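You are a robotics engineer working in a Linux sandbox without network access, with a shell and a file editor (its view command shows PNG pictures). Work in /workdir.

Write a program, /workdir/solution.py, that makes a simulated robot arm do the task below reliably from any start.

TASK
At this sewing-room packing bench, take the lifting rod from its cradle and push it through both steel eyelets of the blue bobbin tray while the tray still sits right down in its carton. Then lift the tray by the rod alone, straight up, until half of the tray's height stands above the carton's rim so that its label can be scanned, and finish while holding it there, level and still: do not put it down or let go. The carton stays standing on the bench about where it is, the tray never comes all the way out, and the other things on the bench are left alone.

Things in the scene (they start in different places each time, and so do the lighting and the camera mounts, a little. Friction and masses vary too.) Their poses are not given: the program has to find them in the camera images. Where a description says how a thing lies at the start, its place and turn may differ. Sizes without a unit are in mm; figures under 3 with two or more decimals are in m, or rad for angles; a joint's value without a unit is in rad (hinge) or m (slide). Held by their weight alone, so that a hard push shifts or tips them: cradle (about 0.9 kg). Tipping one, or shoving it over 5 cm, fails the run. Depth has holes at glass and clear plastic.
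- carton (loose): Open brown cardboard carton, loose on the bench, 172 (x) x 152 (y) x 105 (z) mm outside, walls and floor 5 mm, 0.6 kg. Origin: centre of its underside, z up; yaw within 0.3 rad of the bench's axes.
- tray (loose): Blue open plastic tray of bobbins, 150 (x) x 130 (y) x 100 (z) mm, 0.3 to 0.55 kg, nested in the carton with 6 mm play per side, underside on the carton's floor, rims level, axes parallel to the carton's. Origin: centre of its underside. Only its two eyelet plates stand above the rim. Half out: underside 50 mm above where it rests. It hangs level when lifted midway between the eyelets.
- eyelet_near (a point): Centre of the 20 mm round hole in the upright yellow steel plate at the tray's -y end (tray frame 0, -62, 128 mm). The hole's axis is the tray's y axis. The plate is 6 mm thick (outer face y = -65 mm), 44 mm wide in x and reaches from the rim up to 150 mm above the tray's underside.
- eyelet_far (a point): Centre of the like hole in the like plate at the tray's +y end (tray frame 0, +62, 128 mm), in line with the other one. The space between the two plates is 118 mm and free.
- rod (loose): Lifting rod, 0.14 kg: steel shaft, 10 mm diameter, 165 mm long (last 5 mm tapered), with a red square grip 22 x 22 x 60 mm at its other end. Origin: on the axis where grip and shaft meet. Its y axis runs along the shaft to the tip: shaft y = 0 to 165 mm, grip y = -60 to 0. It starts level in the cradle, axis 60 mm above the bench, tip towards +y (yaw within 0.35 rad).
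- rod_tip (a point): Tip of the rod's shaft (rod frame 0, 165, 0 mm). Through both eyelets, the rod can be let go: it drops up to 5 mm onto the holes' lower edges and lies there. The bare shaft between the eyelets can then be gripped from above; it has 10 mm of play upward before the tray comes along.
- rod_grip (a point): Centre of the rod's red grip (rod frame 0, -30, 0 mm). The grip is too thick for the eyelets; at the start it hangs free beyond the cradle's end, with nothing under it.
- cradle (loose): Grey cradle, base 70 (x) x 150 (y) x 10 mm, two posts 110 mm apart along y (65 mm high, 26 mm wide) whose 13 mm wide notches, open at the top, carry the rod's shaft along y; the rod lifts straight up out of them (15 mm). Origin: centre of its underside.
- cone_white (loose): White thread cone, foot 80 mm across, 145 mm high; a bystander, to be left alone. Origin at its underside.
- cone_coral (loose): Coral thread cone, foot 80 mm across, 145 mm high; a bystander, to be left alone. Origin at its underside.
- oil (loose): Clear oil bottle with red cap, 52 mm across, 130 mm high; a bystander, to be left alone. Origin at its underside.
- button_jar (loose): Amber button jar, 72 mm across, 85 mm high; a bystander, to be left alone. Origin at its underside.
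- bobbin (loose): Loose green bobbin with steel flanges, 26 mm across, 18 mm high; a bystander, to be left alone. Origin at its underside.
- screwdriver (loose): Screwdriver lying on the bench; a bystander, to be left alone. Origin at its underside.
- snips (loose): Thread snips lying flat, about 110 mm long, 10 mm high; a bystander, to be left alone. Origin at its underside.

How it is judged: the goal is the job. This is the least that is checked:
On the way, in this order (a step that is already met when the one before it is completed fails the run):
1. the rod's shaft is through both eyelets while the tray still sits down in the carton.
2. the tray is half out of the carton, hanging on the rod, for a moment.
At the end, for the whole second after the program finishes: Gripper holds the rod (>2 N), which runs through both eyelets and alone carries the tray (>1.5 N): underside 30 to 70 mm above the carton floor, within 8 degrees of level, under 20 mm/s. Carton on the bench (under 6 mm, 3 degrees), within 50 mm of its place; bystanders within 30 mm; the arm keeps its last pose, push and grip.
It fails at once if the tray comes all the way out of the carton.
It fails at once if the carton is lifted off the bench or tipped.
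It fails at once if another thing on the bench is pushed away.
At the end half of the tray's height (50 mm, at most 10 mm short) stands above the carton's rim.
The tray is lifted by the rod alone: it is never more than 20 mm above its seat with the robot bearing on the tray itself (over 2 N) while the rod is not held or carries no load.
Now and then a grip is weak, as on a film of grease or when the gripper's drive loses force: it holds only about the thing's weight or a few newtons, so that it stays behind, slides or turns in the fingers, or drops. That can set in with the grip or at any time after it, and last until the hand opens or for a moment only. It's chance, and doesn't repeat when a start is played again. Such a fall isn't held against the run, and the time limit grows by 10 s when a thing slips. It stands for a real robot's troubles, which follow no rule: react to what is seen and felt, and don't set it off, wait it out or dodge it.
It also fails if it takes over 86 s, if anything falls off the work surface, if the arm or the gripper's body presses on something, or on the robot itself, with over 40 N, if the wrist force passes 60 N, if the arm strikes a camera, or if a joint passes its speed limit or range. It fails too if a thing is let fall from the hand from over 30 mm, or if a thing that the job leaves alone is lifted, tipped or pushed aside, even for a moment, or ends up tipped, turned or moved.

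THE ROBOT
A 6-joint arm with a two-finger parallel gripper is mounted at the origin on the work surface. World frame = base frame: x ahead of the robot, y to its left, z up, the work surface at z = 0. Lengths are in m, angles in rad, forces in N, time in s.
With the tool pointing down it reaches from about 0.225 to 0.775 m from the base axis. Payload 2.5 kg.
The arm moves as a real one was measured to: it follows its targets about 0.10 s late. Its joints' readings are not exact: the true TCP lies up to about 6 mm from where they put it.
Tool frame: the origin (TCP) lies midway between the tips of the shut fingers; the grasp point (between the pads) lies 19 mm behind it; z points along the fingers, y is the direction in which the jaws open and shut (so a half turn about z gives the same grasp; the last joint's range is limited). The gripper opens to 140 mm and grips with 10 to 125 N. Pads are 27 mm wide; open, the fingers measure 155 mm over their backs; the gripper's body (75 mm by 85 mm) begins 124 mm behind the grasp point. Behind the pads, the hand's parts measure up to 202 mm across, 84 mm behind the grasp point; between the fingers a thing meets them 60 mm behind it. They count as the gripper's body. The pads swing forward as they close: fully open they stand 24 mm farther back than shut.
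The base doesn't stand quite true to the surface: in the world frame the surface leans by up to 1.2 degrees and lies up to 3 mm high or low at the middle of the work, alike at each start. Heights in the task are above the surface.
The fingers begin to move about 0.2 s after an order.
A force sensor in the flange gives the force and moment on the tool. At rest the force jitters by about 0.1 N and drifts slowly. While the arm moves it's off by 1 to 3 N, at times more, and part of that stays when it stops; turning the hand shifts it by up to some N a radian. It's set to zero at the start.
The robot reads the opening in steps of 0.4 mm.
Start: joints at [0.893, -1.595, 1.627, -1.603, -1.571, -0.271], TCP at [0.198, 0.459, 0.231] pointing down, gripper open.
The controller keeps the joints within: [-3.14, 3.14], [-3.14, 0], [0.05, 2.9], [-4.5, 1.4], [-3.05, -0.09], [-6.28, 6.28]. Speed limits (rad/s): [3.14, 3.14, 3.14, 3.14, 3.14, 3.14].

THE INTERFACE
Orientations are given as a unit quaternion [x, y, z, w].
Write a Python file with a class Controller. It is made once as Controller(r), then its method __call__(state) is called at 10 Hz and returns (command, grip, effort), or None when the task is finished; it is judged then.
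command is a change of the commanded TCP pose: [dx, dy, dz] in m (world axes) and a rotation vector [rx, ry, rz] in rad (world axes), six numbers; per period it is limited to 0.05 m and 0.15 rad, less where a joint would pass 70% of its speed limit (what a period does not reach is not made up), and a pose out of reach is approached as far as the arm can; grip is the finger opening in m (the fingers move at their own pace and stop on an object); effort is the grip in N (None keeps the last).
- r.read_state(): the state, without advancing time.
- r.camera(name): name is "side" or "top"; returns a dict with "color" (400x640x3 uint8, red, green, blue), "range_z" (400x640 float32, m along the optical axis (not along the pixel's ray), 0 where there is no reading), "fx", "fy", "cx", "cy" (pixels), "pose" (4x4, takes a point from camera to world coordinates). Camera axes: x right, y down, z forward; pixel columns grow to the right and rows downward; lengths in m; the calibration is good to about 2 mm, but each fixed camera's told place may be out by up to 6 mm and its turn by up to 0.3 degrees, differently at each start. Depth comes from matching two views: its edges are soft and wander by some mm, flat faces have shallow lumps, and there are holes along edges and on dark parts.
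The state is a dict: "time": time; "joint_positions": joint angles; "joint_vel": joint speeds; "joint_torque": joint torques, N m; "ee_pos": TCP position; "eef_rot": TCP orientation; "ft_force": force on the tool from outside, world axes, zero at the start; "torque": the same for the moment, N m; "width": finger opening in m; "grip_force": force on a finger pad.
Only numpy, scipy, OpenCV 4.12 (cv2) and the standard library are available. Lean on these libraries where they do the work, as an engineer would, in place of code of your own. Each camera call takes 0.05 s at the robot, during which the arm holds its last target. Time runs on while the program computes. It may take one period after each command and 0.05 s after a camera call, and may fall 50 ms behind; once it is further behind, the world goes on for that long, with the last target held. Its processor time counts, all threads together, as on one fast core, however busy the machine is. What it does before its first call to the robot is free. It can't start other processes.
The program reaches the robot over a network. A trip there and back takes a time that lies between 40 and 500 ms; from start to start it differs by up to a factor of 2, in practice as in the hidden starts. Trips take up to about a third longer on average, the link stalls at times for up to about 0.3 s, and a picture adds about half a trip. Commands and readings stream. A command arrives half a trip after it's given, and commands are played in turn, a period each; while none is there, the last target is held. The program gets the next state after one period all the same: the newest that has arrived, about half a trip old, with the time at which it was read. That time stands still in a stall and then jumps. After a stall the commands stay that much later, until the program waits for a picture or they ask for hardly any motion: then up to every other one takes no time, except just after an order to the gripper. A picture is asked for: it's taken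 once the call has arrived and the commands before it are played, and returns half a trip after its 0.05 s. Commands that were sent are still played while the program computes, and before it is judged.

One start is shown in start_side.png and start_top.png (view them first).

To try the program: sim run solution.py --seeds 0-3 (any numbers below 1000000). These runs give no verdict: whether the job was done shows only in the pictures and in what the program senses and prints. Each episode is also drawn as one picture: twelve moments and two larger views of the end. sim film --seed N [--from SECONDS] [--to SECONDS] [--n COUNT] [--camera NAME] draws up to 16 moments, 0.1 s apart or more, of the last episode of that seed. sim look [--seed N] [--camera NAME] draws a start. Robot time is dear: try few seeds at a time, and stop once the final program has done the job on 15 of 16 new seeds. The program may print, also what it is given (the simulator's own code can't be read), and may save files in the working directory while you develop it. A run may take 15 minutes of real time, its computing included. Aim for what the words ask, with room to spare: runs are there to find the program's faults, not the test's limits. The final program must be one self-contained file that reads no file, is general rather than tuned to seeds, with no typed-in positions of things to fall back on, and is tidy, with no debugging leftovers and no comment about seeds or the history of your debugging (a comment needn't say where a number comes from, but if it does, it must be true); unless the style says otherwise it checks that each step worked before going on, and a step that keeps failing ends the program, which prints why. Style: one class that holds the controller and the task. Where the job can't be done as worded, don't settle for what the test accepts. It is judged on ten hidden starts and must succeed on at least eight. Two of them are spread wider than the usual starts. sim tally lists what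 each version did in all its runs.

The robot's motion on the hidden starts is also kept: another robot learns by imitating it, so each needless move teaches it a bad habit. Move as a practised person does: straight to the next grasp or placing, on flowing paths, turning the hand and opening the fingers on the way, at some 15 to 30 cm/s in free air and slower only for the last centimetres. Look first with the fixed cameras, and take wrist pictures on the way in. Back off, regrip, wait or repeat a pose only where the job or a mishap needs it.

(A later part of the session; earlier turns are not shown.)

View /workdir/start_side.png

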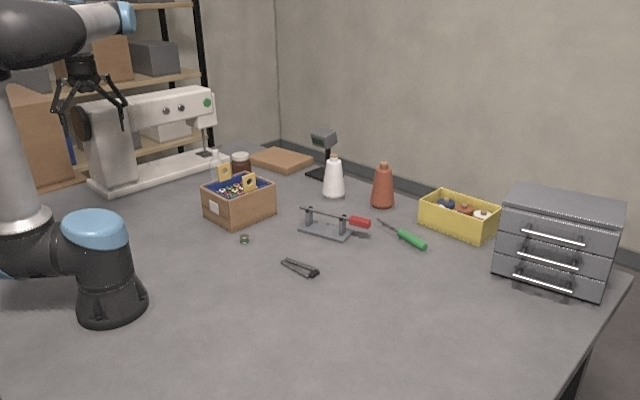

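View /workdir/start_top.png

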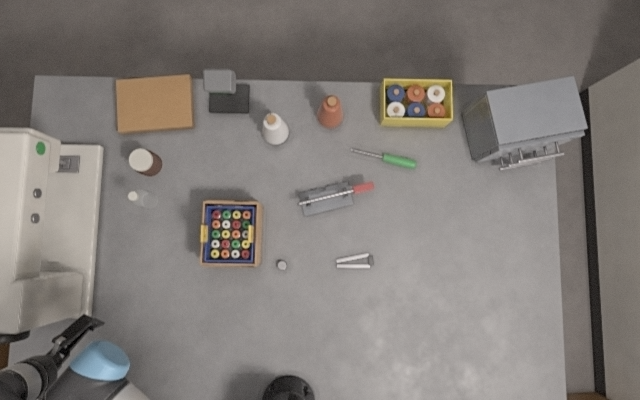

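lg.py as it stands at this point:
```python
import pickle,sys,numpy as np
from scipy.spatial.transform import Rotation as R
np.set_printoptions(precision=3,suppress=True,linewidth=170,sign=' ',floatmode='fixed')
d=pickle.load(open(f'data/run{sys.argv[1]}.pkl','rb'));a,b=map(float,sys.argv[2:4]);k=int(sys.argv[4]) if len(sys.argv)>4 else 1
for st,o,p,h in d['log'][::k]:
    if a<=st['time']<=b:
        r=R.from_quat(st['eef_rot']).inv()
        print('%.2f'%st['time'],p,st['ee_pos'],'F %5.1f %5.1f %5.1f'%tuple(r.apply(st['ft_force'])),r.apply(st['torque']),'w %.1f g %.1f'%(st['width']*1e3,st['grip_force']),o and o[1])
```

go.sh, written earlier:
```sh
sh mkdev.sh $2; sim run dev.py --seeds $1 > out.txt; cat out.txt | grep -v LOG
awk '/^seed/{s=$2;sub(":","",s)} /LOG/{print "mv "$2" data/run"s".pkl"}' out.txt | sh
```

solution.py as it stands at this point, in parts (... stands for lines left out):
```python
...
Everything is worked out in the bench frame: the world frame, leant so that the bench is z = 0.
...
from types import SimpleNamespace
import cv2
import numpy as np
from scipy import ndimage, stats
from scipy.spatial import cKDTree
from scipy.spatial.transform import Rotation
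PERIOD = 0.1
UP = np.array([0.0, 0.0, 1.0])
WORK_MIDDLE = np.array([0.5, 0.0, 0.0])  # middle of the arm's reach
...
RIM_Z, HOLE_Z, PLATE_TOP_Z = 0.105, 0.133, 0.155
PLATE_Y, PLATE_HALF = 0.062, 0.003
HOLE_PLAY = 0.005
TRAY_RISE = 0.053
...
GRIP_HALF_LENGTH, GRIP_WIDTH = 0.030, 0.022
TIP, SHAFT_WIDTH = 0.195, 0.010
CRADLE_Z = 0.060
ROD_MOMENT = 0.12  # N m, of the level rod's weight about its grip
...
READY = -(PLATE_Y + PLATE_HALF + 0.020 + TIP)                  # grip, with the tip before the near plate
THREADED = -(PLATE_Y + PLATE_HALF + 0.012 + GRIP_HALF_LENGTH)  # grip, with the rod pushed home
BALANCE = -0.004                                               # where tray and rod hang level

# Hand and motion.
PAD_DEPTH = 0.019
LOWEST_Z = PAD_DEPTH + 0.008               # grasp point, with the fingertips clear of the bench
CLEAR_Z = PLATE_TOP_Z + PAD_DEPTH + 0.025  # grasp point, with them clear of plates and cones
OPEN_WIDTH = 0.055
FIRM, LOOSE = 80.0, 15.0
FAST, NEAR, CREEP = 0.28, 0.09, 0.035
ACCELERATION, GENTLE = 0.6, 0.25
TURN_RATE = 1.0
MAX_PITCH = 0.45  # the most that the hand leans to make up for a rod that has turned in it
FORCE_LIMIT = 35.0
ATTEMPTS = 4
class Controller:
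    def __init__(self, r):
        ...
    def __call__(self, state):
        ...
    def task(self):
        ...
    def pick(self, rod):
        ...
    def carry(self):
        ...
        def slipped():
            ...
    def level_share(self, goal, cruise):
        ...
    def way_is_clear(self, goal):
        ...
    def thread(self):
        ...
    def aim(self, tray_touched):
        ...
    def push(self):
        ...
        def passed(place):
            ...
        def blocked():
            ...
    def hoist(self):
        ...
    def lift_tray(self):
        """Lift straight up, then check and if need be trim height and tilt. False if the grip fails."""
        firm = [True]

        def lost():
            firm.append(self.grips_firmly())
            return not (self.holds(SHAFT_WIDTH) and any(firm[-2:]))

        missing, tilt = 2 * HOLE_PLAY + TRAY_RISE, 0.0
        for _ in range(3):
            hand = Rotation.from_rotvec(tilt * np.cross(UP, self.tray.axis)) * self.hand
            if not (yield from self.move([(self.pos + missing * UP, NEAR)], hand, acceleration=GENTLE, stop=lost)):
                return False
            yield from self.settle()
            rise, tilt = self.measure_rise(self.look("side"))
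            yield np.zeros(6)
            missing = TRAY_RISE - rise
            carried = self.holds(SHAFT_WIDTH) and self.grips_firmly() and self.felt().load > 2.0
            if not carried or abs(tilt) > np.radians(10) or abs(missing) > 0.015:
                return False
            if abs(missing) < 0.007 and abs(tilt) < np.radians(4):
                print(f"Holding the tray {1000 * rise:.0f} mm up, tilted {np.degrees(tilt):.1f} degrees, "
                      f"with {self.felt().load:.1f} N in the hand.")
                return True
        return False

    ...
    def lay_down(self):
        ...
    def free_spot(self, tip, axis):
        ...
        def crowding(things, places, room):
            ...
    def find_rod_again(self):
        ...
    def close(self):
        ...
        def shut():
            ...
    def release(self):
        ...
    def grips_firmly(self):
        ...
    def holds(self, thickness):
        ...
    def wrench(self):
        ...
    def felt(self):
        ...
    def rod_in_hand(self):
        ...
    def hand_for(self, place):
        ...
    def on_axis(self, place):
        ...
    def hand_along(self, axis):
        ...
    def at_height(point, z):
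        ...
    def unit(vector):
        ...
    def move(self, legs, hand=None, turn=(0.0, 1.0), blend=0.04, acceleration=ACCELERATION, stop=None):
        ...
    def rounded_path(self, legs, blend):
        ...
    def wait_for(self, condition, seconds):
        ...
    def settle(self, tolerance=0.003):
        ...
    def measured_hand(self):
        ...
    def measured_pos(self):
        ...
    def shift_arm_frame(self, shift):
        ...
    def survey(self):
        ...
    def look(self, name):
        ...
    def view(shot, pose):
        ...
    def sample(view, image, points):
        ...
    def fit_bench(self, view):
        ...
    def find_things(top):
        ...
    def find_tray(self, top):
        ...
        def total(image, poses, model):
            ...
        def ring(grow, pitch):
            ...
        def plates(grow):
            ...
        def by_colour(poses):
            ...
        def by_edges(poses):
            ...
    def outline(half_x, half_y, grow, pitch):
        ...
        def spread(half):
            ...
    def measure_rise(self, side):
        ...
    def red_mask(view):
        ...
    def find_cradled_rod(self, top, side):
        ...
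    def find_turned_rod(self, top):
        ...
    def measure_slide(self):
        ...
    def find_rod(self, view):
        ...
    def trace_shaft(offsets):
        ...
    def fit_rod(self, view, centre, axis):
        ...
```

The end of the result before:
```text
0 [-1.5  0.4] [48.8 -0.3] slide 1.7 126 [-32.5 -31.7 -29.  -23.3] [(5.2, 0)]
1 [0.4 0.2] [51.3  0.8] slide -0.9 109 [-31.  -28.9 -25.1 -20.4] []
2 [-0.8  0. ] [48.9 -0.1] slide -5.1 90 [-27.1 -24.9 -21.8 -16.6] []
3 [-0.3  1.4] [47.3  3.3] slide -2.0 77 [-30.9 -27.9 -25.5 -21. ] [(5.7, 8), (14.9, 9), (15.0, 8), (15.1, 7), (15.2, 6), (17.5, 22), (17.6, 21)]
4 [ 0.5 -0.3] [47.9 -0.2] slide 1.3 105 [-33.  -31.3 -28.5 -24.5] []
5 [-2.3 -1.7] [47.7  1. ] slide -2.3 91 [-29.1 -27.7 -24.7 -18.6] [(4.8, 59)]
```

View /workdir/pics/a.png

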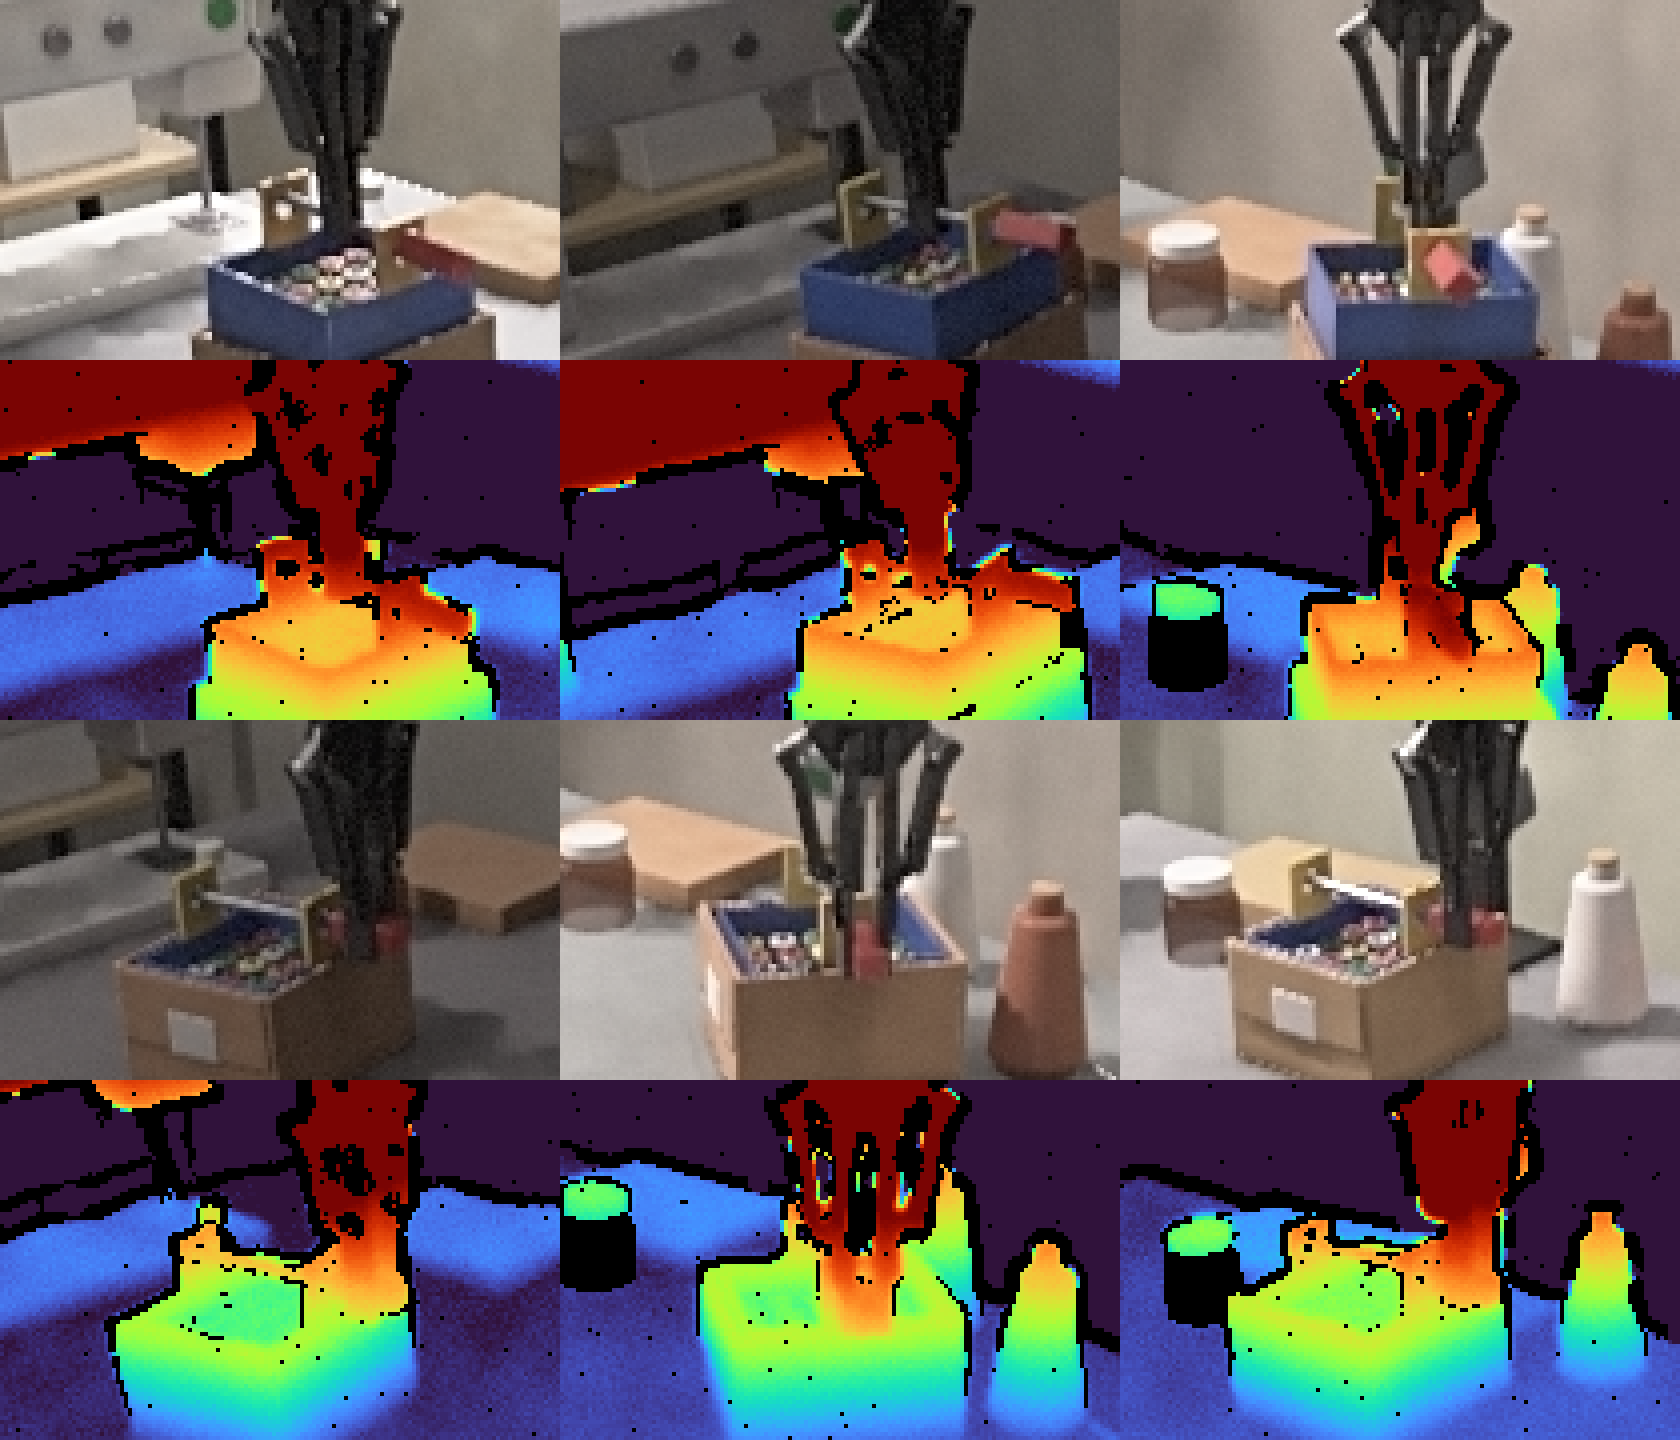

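```bash
cd /workdir; sed -i 's/any(firm\[-2:\])/any(firm[-3:])/; s/missing, tilt = 2 \* HOLE_PLAY + TRAY_RISE, 0.0/missing, tilt = 2 * HOLE_PLAY + SAG + TRAY_RISE, 0.0/; s/^OPEN_WIDTH = 0.055/SAG = 0.003                                # of fingers and pads under the tray\nOPEN_WIDTH = 0.055/' solution.py
cat > probe.py <<'E'
class Controller(Controller):
    def hoist(s):
        yield from s.wait_for(lambda:False,.5)
        c=s.pos.copy();out=[]
        for d in(UP,-UP,np.cross(s.tray.axis,UP)):
            W=[]
            for _ in range(4): W.append(s.wrench()[1]); yield np.zeros(6)
            w=np.mean(W,0);m=s.measured_pos()
            yield from s.move([(c+.01*d,.004)],stop=lambda:np.linalg.norm(s.wrench()[1]-w)>.06)
            out.append(round((s.measured_pos()-m)@d*1e3,1))
            yield from s.move([(c,.03)]); yield from s.wait_for(lambda:False,.6)
        print('PROBE up,down,side',np.array(out))
E
sh go.sh 6-9 probe.py | grep -v -e drawn -e printed
```

```bash
cd /workdir; cat > slip.sh <<'E'
# seed phase tick duration opening
cat > inj.py <<F
class Controller(Controller):
    k=None;done=False
    def $2(s,*a,**kw):
        if s.k is None: s.k=0
        return (yield from super().$2(*a,**kw))
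    def hook(s,o):
        if o is None or s.k is None or s.done: return o
        s.k+=1
        if s.k==$3: print('  inject',s.state['time'],s.pos)
        if s.k>=$3:
            if o[1]>0 or s.k>=$3+$4: s.done=True; return o
            return o[0],$5,10
        return o
F
sh go.sh $1 inj.py | grep -v printed
E
sh slip.sh 10 carry 2 999 0.0218; sh slip.sh 11 carry 14 999 0.0218; sh slip.sh 12 push 13 999 0.0218;  sh slip.sh 13 carry 12 3 0.04
```

```text
seed 6: ran (22.32 s, 0.15 s of it while the program computed)
  peaks (forces smoothed over 0.04 s; joint_speed as a share of its limit): {'wrist_N': 5.12, 'joint_speed': 0.38}
      clear True [0.639  0.2283] 0.15 [ 0.5138 -0.2634  0.06  ]
      t=7.6 fit [[3.3, -3.8], [2.3, -1.3], [1.4, 1.1]]
    PROBE up,down,side [5.  5.  6.1]
seed 7: ran (22.16 s, 0.3 s of it while the program computed)
  peaks (forces smoothed over 0.04 s; joint_speed as a share of its limit): {'wrist_N': 3.02, 'joint_speed': 0.3}
      clear True [0.5448 0.1273] 0.41 [ 0.5707 -0.3016  0.06  ]
      t=7.6 fit [[1.7, -1.8], [3.0, -3.4], [4.3, -4.9]]
    PROBE up,down,side [3.7 5.4 6.5]
seed 8: ran (23.94 s, 0.27 s of it while the program computed)
  peaks (forces smoothed over 0.04 s; joint_speed as a share of its limit): {'wrist_N': 5.61, 'joint_speed': 0.29}
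      clear True [0.5704 0.2233] -0.08 [ 0.4981 -0.4248  0.06  ]
      t=8.9 fit [[5.0, -5.6], [4.0, -1.8], [3.1, 1.6]]
    PROBE up,down,side [4.8 4.8 6.3]
seed 9: stopped at 8.32 s: the force at the wrist passed 60 N (8.32 s, 0.16 s of it while the program computed)
  peaks (forces smoothed over 0.04 s; joint_speed as a share of its limit): {'wrist_N': 62.01, 'joint_speed': 0.3}
      clear False [0.7408 0.1701] 0.06 [ 0.3819 -0.2576  0.06  ]
4 run
```

```text
seed 10: ran (26.43 s, 0.13 s of it while the program computed)
  peaks (forces smoothed over 0.04 s; joint_speed as a share of its limit): {'wrist_N': 3.55, 'joint_speed': 0.38}
      clear True [0.7476 0.0636] 0.48 [ 0.5225 -0.2909  0.06  ]
      inject 5.5417 [ 0.5225 -0.2909  0.0704]
    The grip does not carry the rod; gripping again.
      clear True [0.7476 0.0636] 0.48 [ 0.5225 -0.2909  0.06  ]
      t=9.9 fit [[4.2, -2.3], [5.0, -3.2], [5.8, -4.1]]
    The tray does not hang properly on the rod; gripping again.
    The tray does not hang properly on the rod; gripping again.
    The tray does not hang properly on the rod; gripping again.
    The tray does not hang properly on the rod; gripping again.
    Giving up: the tray could not be lifted by the rod
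seed 10 drawn, picture: /workdir/pics/film_19_10.png
1 run
seed 11: ran (26.35 s, 0.34 s of it while the program computed)
  peaks (forces smoothed over 0.04 s; joint_speed as a share of its limit): {'wrist_N': 6.0, 'joint_speed': 0.29}
      clear True [0.42   0.2162] 0.01 [ 0.5077 -0.3555  0.06  ]
      inject 6.8333 [ 0.461  -0.2066  0.133 ]
    The grip has weakened on the way; looking at the rod.
      t=7.5 fit [[-0.5, -2.1], [1.7, 3.0], [3.7, 7.7]]
    The rod has turned in the fingers by 43 degrees.
      t=11.7 fit [[0.1, 0.7], [-0.1, -3.1], [-0.3, -6.5]]
      clear True [0.4201 0.2161] 0.01 [ 0.4523 -0.1656  0.0274]
      t=16.6 fit [[-0.1, -1.4], [0.4, -1.9], [0.8, -2.3]]
    Holding the tray 55 mm up, tilted -0.1 degrees, with 6.7 N in the hand.
seed 11 drawn, picture: /workdir/pics/film_20_11.png
1 run
seed 12: ran (21.29 s, 0.13 s of it while the program computed)
  peaks (forces smoothed over 0.04 s; joint_speed as a share of its limit): {'wrist_N': 18.53, 'joint_speed': 0.35}
      clear True [0.4814 0.2815] -0.28 [ 0.5821 -0.2194  0.06  ]
    The grip does not carry the rod; gripping again.
      clear True [0.4814 0.2815] -0.28 [ 0.5821 -0.2194  0.06  ]
    The grip does not carry the rod; gripping again.
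      clear True [0.4814 0.2815] -0.28 [ 0.5821 -0.2194  0.06  ]
      t=10.8 fit [[1.1, -5.5], [5.3, -2.6], [9.2, 0.0]]
      inject 12.275 [0.5461 0.0562 0.134 ]
    The grip has weakened; levering the tip up over the near eyelet.
    Holding the tray 52 mm up, tilted 0.5 degrees, with 6.9 N in the hand.
seed 12 drawn, picture: /workdir/pics/film_21_12.png
1 run
seed 13: stopped at 16.89 s: the force at the wrist passed 60 N (16.89 s, 0.23 s of it while the program computed)
  peaks (forces smoothed over 0.04 s; joint_speed as a share of its limit): {'wrist_N': 62.26, 'joint_speed': 0.32}
      clear True [0.5588 0.115 ] 0.22 [ 0.5645 -0.4015  0.06  ]
      inject 7.0833 [ 0.537  -0.3027  0.133 ]
    The grip has weakened on the way; looking at the rod.
    The rod has swung down or fallen.
      t=10.9 fit [[0.4, 1.6], [-0.2, -0.6], [-0.7, -2.6]]
      clear False [0.5652 0.1426] 0.22 [ 0.4434 -0.2368  0.0275]
    The grip does not carry the rod; gripping again.
      clear False [0.5652 0.1426] 0.22 [ 0.4434 -0.2368  0.0275]
    The grip does not carry the rod; gripping again.
seed 13 drawn, picture: /workdir/pics/film_22_13.png
1 run
```

```bash
cd /workdir; python3 lg.py 10 12 19 2; echo; python3 lg.py 12 5 9.5; sim film --seed 9 --from 5 --to 8.3 --n 12;  sim film --seed 13 --from 7 --to 16.9 --n 16; ls pics
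```

View /workdir/pics/film_18_9.png

View /workdir/pics/film_22_13.png

```text
12.17 [ 0.677 -0.067  0.134] [ 0.654 -0.094  0.116] F  -0.7   0.5   0.9 [ 0.002 -0.061  0.013] w 18.5 g 79.8 0.0
12.37 [ 0.681 -0.059  0.134] [ 0.665 -0.074  0.116] F   0.2   0.2   0.9 [ 0.000 -0.055  0.007] w 18.5 g 79.8 0.0
12.56 [ 0.684 -0.053  0.134] [ 0.673 -0.059  0.116] F  -0.7  -0.6   1.4 [ 0.004 -0.012  0.016] w 18.5 g 79.8 0.0
12.76 [ 0.688 -0.047  0.134] [ 0.677 -0.051  0.116] F  -0.4   0.0   0.8 [ 0.006 -0.066  0.006] w 18.5 g 79.8 0.0
12.96 [ 0.692 -0.040  0.134] [ 0.681 -0.045  0.116] F  -0.2   0.2   0.9 [ 0.004 -0.073  0.013] w 18.5 g 79.8 0.0
13.16 [ 0.696 -0.032  0.134] [ 0.684 -0.039  0.115] F  -0.2  -0.4   1.4 [ 0.006 -0.065  0.018] w 18.5 g 79.8 0.0
13.37 [ 0.697 -0.031  0.134] [ 0.687 -0.033  0.115] F  -0.6  -0.4   1.5 [ 0.019 -0.087  0.010] w 18.5 g 79.8 0.055
13.94 [ 0.697 -0.031  0.134] [ 0.692 -0.024  0.115] F  -0.6  -0.1   1.3 [ 0.007 -0.054  0.025] w 18.5 g 79.8 0.055
14.14 [ 0.697 -0.031  0.134] [ 0.692 -0.024  0.115] F  -0.9   0.5   0.2 [-0.078 -0.009  0.013] w 22.7 g 0.4 0.055
14.34 [ 0.697 -0.031  0.146] [ 0.693 -0.024  0.115] F  -0.4  -0.1  -0.1 [-0.007  0.047  0.018] w 54.8 g 0.0 0.055
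14.54 [ 0.697 -0.029  0.178] [ 0.692 -0.024  0.116] F  -0.5  -0.3   0.3 [ 0.004  0.038  0.015] w 54.8 g 0.0 0.055
14.74 [ 0.708 -0.009  0.197] [ 0.692 -0.023  0.131] F   0.1  -0.6   1.1 [ 0.012  0.059 -0.006] w 54.8 g 0.0 0.055
14.94 [ 0.730  0.032  0.199] [ 0.695 -0.019  0.162] F  -0.4  -0.3   0.4 [ 0.017 -0.006  0.005] w 54.8 g 0.0 0.055
15.13 [ 0.744  0.057  0.186] [ 0.707  0.003  0.178] F  -0.8   1.0  -0.1 [ 0.004 -0.041  0.015] w 54.8 g 0.0 0.055
15.34 [ 0.746  0.060  0.157] [ 0.729  0.043  0.177] F  -0.3  -0.5  -0.3 [ 0.003  0.120  0.004] w 54.8 g 0.0 0.055
15.53 [ 0.746  0.060  0.139] [ 0.740  0.065  0.162] F   0.7   0.2  -0.4 [ 0.009  0.153  0.002] w 54.8 g 0.0 0.055
15.74 [ 0.746  0.060  0.128] [ 0.742  0.067  0.134] F  -0.6  -0.1  -0.4 [-0.013  0.034  0.010] w 54.8 g 0.0 0.055
15.94 [ 0.746  0.060  0.128] [ 0.742  0.067  0.116] F  -0.1   0.2  -0.8 [-0.014  0.035 -0.005] w 54.8 g 0.0 0.0
16.14 [ 0.746  0.060  0.128] [ 0.741  0.067  0.108] F   0.0  -0.1  -0.1 [-0.011  0.033  0.007] w 54.8 g 0.0 0.0
16.34 [ 0.746  0.060  0.128] [ 0.742  0.067  0.108] F   0.1  -0.1   0.1 [ 0.002  0.030  0.009] w 28.4 g 0.0 0.0
16.53 [ 0.746  0.060  0.128] [ 0.742  0.067  0.108] F  -0.1  -0.1  -0.3 [-0.004  0.056  0.010] w 0.0 g 0.0 0.0
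16.74 [ 0.746  0.060  0.128] [ 0.742  0.067  0.108] F   0.0  -0.2  -0.3 [ 0.002  0.050  0.004] w 0.0 g 0.0 0.0
16.93 [ 0.746  0.060  0.128] [ 0.742  0.067  0.108] F   0.2  -0.0  -0.3 [ 0.000  0.036  0.008] w 0.0 g 0.0 0.0
17.14 [ 0.746  0.060  0.128] [ 0.742  0.067  0.108] F   0.0  -0.2  -0.2 [ 0.004  0.031 -0.002] w 0.0 g 0.0 0.0
17.34 [ 0.746  0.060  0.128] [ 0.742  0.067  0.108] F  -0.2  -0.3  -0.2 [-0.006  0.037  0.000] w 0.0 g 0.0 0.055
17.53 [ 0.746  0.060  0.128] [ 0.742  0.067  0.108] F  -0.1  -0.3  -0.4 [ 0.008  0.041  0.004] w 0.0 g 0.0 0.055
17.74 [ 0.746  0.060  0.128] [ 0.742  0.067  0.108] F  -0.0  -0.2  -0.3 [ 0.003  0.034  0.008] w 2.3 g 0.0 0.055
17.93 [ 0.746  0.060  0.128] [ 0.742  0.067  0.108] F  -0.1  -0.1  -0.3 [ 0.004  0.041  0.013] w 47.2 g 0.0 0.055
18.14 [ 0.746  0.060  0.128] [ 0.742  0.067  0.108] F  -0.1  -0.4  -0.4 [ 0.003  0.030 -0.001] w 54.8 g 0.0 0.0
18.32 [ 0.746  0.060  0.128] [ 0.742  0.067  0.108] F   0.1  -0.1  -0.3 [ 0.009  0.050  0.006] w 54.8 g 0.0 0.0
18.54 [ 0.746  0.060  0.128] [ 0.742  0.067  0.108] F  -0.2  -0.2  -0.2 [-0.002  0.035  0.005] w 28.4 g 0.0 0.0
18.74 [ 0.746  0.060  0.128] [ 0.742  0.067  0.108] F  -0.1  -0.0  -0.3 [ 0.005  0.027  0.002] w 0.0 g 0.0 0.0
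18.93 [ 0.746  0.060  0.128] [ 0.742  0.067  0.108] F  -0.1  -0.3  -0.1 [-0.009  0.028  0.015] w 0.0 g 0.0 0.0

5.01 [ 0.582 -0.219  0.060] [ 0.580 -0.214  0.042] F  -0.6  -0.0  -0.5 [-0.001  0.088 -0.016] w 55.2 g 0.0 0.0
5.11 [ 0.582 -0.219  0.060] [ 0.580 -0.214  0.042] F  -0.9  -0.1  -0.6 [-0.005  0.095 -0.031] w 43.1 g 0.0 0.0
5.20 [ 0.582 -0.219  0.060] [ 0.580 -0.214  0.042] F  -1.2  -4.2  -2.2 [ 1.229  0.084 -0.426] w 20.8 g 31.0 0.0
5.30 [ 0.582 -0.219  0.063] [ 0.580 -0.214  0.042] F  -0.5  -0.9  -3.1 [ 0.239  0.296 -0.096] w 18.5 g 79.8 0.0
5.41 [ 0.582 -0.219  0.071] [ 0.580 -0.214  0.042] F  -0.8  -1.1  -2.5 [ 0.312  0.101 -0.147] w 18.5 g 79.8 0.0
5.51 [ 0.582 -0.219  0.068] [ 0.580 -0.214  0.042] F  -1.0  -0.8  -0.8 [ 0.235 -0.026 -0.173] w 21.2 g 18.5 0.0
5.60 [ 0.582 -0.219  0.062] [ 0.580 -0.214  0.042] F  -1.2  -0.9  -0.1 [ 0.223  0.015 -0.161] w 21.5 g 15.7 0.0
5.70 [ 0.582 -0.219  0.060] [ 0.580 -0.214  0.044] F  -0.8  -0.5   2.3 [ 0.180  0.068 -0.128] w 21.5 g 15.5 0.0
5.80 [ 0.582 -0.219  0.060] [ 0.580 -0.214  0.050] F  -0.3  -1.0  -0.4 [ 0.235  0.182 -0.166] w 21.5 g 15.3 0.055
5.89 [ 0.582 -0.219  0.060] [ 0.580 -0.214  0.051] F  -1.2  -0.8   0.1 [ 0.296  0.097 -0.176] w 21.5 g 15.2 0.055
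6.00 [ 0.582 -0.219  0.060] [ 0.580 -0.214  0.047] F  -1.2  -1.0   0.8 [ 0.252  0.004 -0.152] w 21.5 g 15.0 0.055
6.10 [ 0.582 -0.219  0.060] [ 0.580 -0.214  0.043] F  -1.1  -0.7  -1.9 [ 0.358  0.029 -0.164] w 21.5 g 15.2 0.055
6.20 [ 0.582 -0.219  0.060] [ 0.580 -0.214  0.042] F  -0.9  -1.4  -1.8 [ 0.382  0.073 -0.170] w 21.5 g 15.3 0.055
6.31 [ 0.582 -0.219  0.060] [ 0.580 -0.214  0.042] F  -1.0  -0.1  -0.6 [-0.010  0.098 -0.039] w 33.3 g 0.0 0.0
6.40 [ 0.582 -0.219  0.060] [ 0.580 -0.214  0.042] F  -1.1  -0.1  -0.5 [ 0.003  0.095 -0.040] w 54.1 g 0.0 0.0
6.50 [ 0.582 -0.219  0.060] [ 0.580 -0.214  0.042] F  -0.8  -0.4  -0.5 [-0.005  0.094 -0.047] w 54.8 g 0.0 0.0
6.61 [ 0.582 -0.219  0.060] [ 0.580 -0.214  0.042] F  -0.9  -0.0  -0.5 [-0.011  0.107 -0.037] w 54.8 g 0.0 0.0
6.71 [ 0.582 -0.219  0.060] [ 0.580 -0.214  0.042] F  -1.1   0.0  -0.6 [-0.005  0.092 -0.041] w 54.8 g 0.0 0.0
6.80 [ 0.582 -0.219  0.060] [ 0.580 -0.214  0.042] F  -1.0   0.1  -0.6 [-0.005  0.091 -0.024] w 45.0 g 0.0 0.0
6.90 [ 0.582 -0.219  0.060] [ 0.580 -0.214  0.042] F  -0.9  -2.6  -2.8 [ 0.687  0.169 -0.199] w 20.8 g 29.3 0.0
7.01 [ 0.582 -0.219  0.063] [ 0.580 -0.214  0.042] F  -0.5  -0.4  -3.3 [ 0.231  0.369 -0.179] w 18.5 g 80.1 0.0
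7.10 [ 0.582 -0.219  0.071] [ 0.580 -0.214  0.042] F  -0.9  -0.8  -2.3 [ 0.353  0.169 -0.172] w 18.5 g 80.2 0.0
7.20 [ 0.582 -0.219  0.068] [ 0.580 -0.214  0.042] F  -1.0  -0.4  -0.8 [ 0.178  0.082 -0.129] w 21.5 g 9.8 0.0
7.31 [ 0.582 -0.219  0.062] [ 0.580 -0.214  0.042] F  -1.1  -0.4   0.1 [ 0.144  0.069 -0.112] w 21.9 g 4.7 0.0
7.41 [ 0.582 -0.219  0.060] [ 0.580 -0.214  0.044] F  -1.3   0.1   0.7 [ 0.094  0.088 -0.080] w 21.9 g 4.4 0.0
7.51 [ 0.582 -0.219  0.060] [ 0.580 -0.214  0.050] F  -1.1  -0.3   0.1 [ 0.257 -0.039 -0.158] w 18.1 g 83.8 0.055
7.61 [ 0.582 -0.219  0.060] [ 0.580 -0.214  0.051] F  -1.0  -0.8  -0.2 [ 0.273  0.056 -0.162] w 18.1 g 83.9 0.055
7.71 [ 0.582 -0.219  0.060] [ 0.580 -0.214  0.046] F  -0.9  -0.4   0.8 [ 0.133  0.008 -0.091] w 18.1 g 83.8 0.055
7.80 [ 0.582 -0.219  0.060] [ 0.580 -0.214  0.044] F   0.9  -3.7 -16.0 [ 1.184  1.363 -0.269] w 18.1 g 85.6 0.055
7.90 [ 0.582 -0.219  0.060] [ 0.581 -0.214  0.043] F   1.1  -4.4 -18.6 [ 1.377  1.757 -0.380] w 18.1 g 85.9 0.055
8.01 [ 0.582 -0.219  0.060] [ 0.581 -0.214  0.043] F  -1.1   0.2  -0.3 [ 0.030  0.111 -0.036] w 30.2 g 0.0 0.0
8.10 [ 0.582 -0.219  0.060] [ 0.580 -0.214  0.042] F  -0.8  -0.2  -0.6 [ 0.009  0.091 -0.030] w 52.9 g 0.0 0.0
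8.20 [ 0.582 -0.219  0.060] [ 0.580 -0.214  0.042] F  -1.1   0.1  -0.5 [ 0.007  0.101 -0.028] w 54.8 g 0.0 0.0
8.29 [ 0.582 -0.219  0.060] [ 0.580 -0.214  0.042] F  -0.8  -0.0  -0.7 [-0.007  0.095 -0.022] w 54.8 g 0.0 0.0
8.41 [ 0.582 -0.219  0.060] [ 0.580 -0.214  0.042] F  -1.0  -0.1  -0.6 [ 0.007  0.098 -0.026] w 54.8 g 0.0 0.0
8.51 [ 0.582 -0.219  0.060] [ 0.580 -0.214  0.042] F  -0.8   0.2  -0.4 [-0.010  0.089 -0.011] w 43.1 g 0.0 0.0
8.61 [ 0.582 -0.219  0.063] [ 0.580 -0.214  0.042] F  -0.7  -1.5  -4.4 [ 0.424  0.392 -0.188] w 19.3 g 61.7 0.0
8.70 [ 0.582 -0.219  0.071] [ 0.580 -0.214  0.042] F  -0.4  -1.2  -3.8 [ 0.392  0.427 -0.174] w 18.5 g 80.1 0.0
8.80 [ 0.582 -0.219  0.080] [ 0.580 -0.214  0.042] F  -0.2  -1.3  -3.6 [ 0.379  0.413 -0.162] w 18.5 g 80.1 0.0
8.90 [ 0.582 -0.219  0.088] [ 0.580 -0.214  0.042] F  -0.6  -0.9  -2.7 [ 0.254  0.300 -0.134] w 18.5 g 80.1 0.0
9.01 [ 0.582 -0.219  0.097] [ 0.580 -0.214  0.044] F  -1.3  -0.3   2.3 [ 0.037 -0.021 -0.044] w 18.5 g 79.6 0.0
9.10 [ 0.582 -0.219  0.110] [ 0.580 -0.214  0.050] F  -1.2   0.3   1.6 [-0.002 -0.027 -0.025] w 18.5 g 79.6 0.0
9.21 [ 0.582 -0.218  0.119] [ 0.580 -0.214  0.059] F  -1.0  -0.3   1.5 [-0.023 -0.012 -0.028] w 18.5 g 79.6 0.0
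9.30 [ 0.581 -0.208  0.126] [ 0.580 -0.214  0.067] F  -0.5   0.3   2.2 [-0.030 -0.026 -0.029] w 18.5 g 79.6 0.0
9.40 [ 0.579 -0.190  0.131] [ 0.580 -0.214  0.076] F  -0.8  -0.3   2.4 [-0.039 -0.039 -0.030] w 18.5 g 79.6 0.0
9.50 [ 0.577 -0.167  0.133] [ 0.580 -0.213  0.087] F  -0.6   0.4   0.6 [-0.015 -0.047 -0.025] w 18.5 g 79.7 0.0
picture: /workdir/pics/part_0_9.png
picture: /workdir/pics/part_1_13.png
a.png
all_side0.png
all_top0.png
b.png
film_14_0.png
film_14_1.png
film_14_2.png
film_14_3.png
film_14_4.png
film_14_5.png
film_18_6.png
film_18_7.png
film_18_8.png
film_18_9.png
film_19_10.png
film_20_11.png
film_21_12.png
film_22_13.png
film_8_3.png
film_8_4.png
part_0_9.png
part_1_13.png
z.png
```

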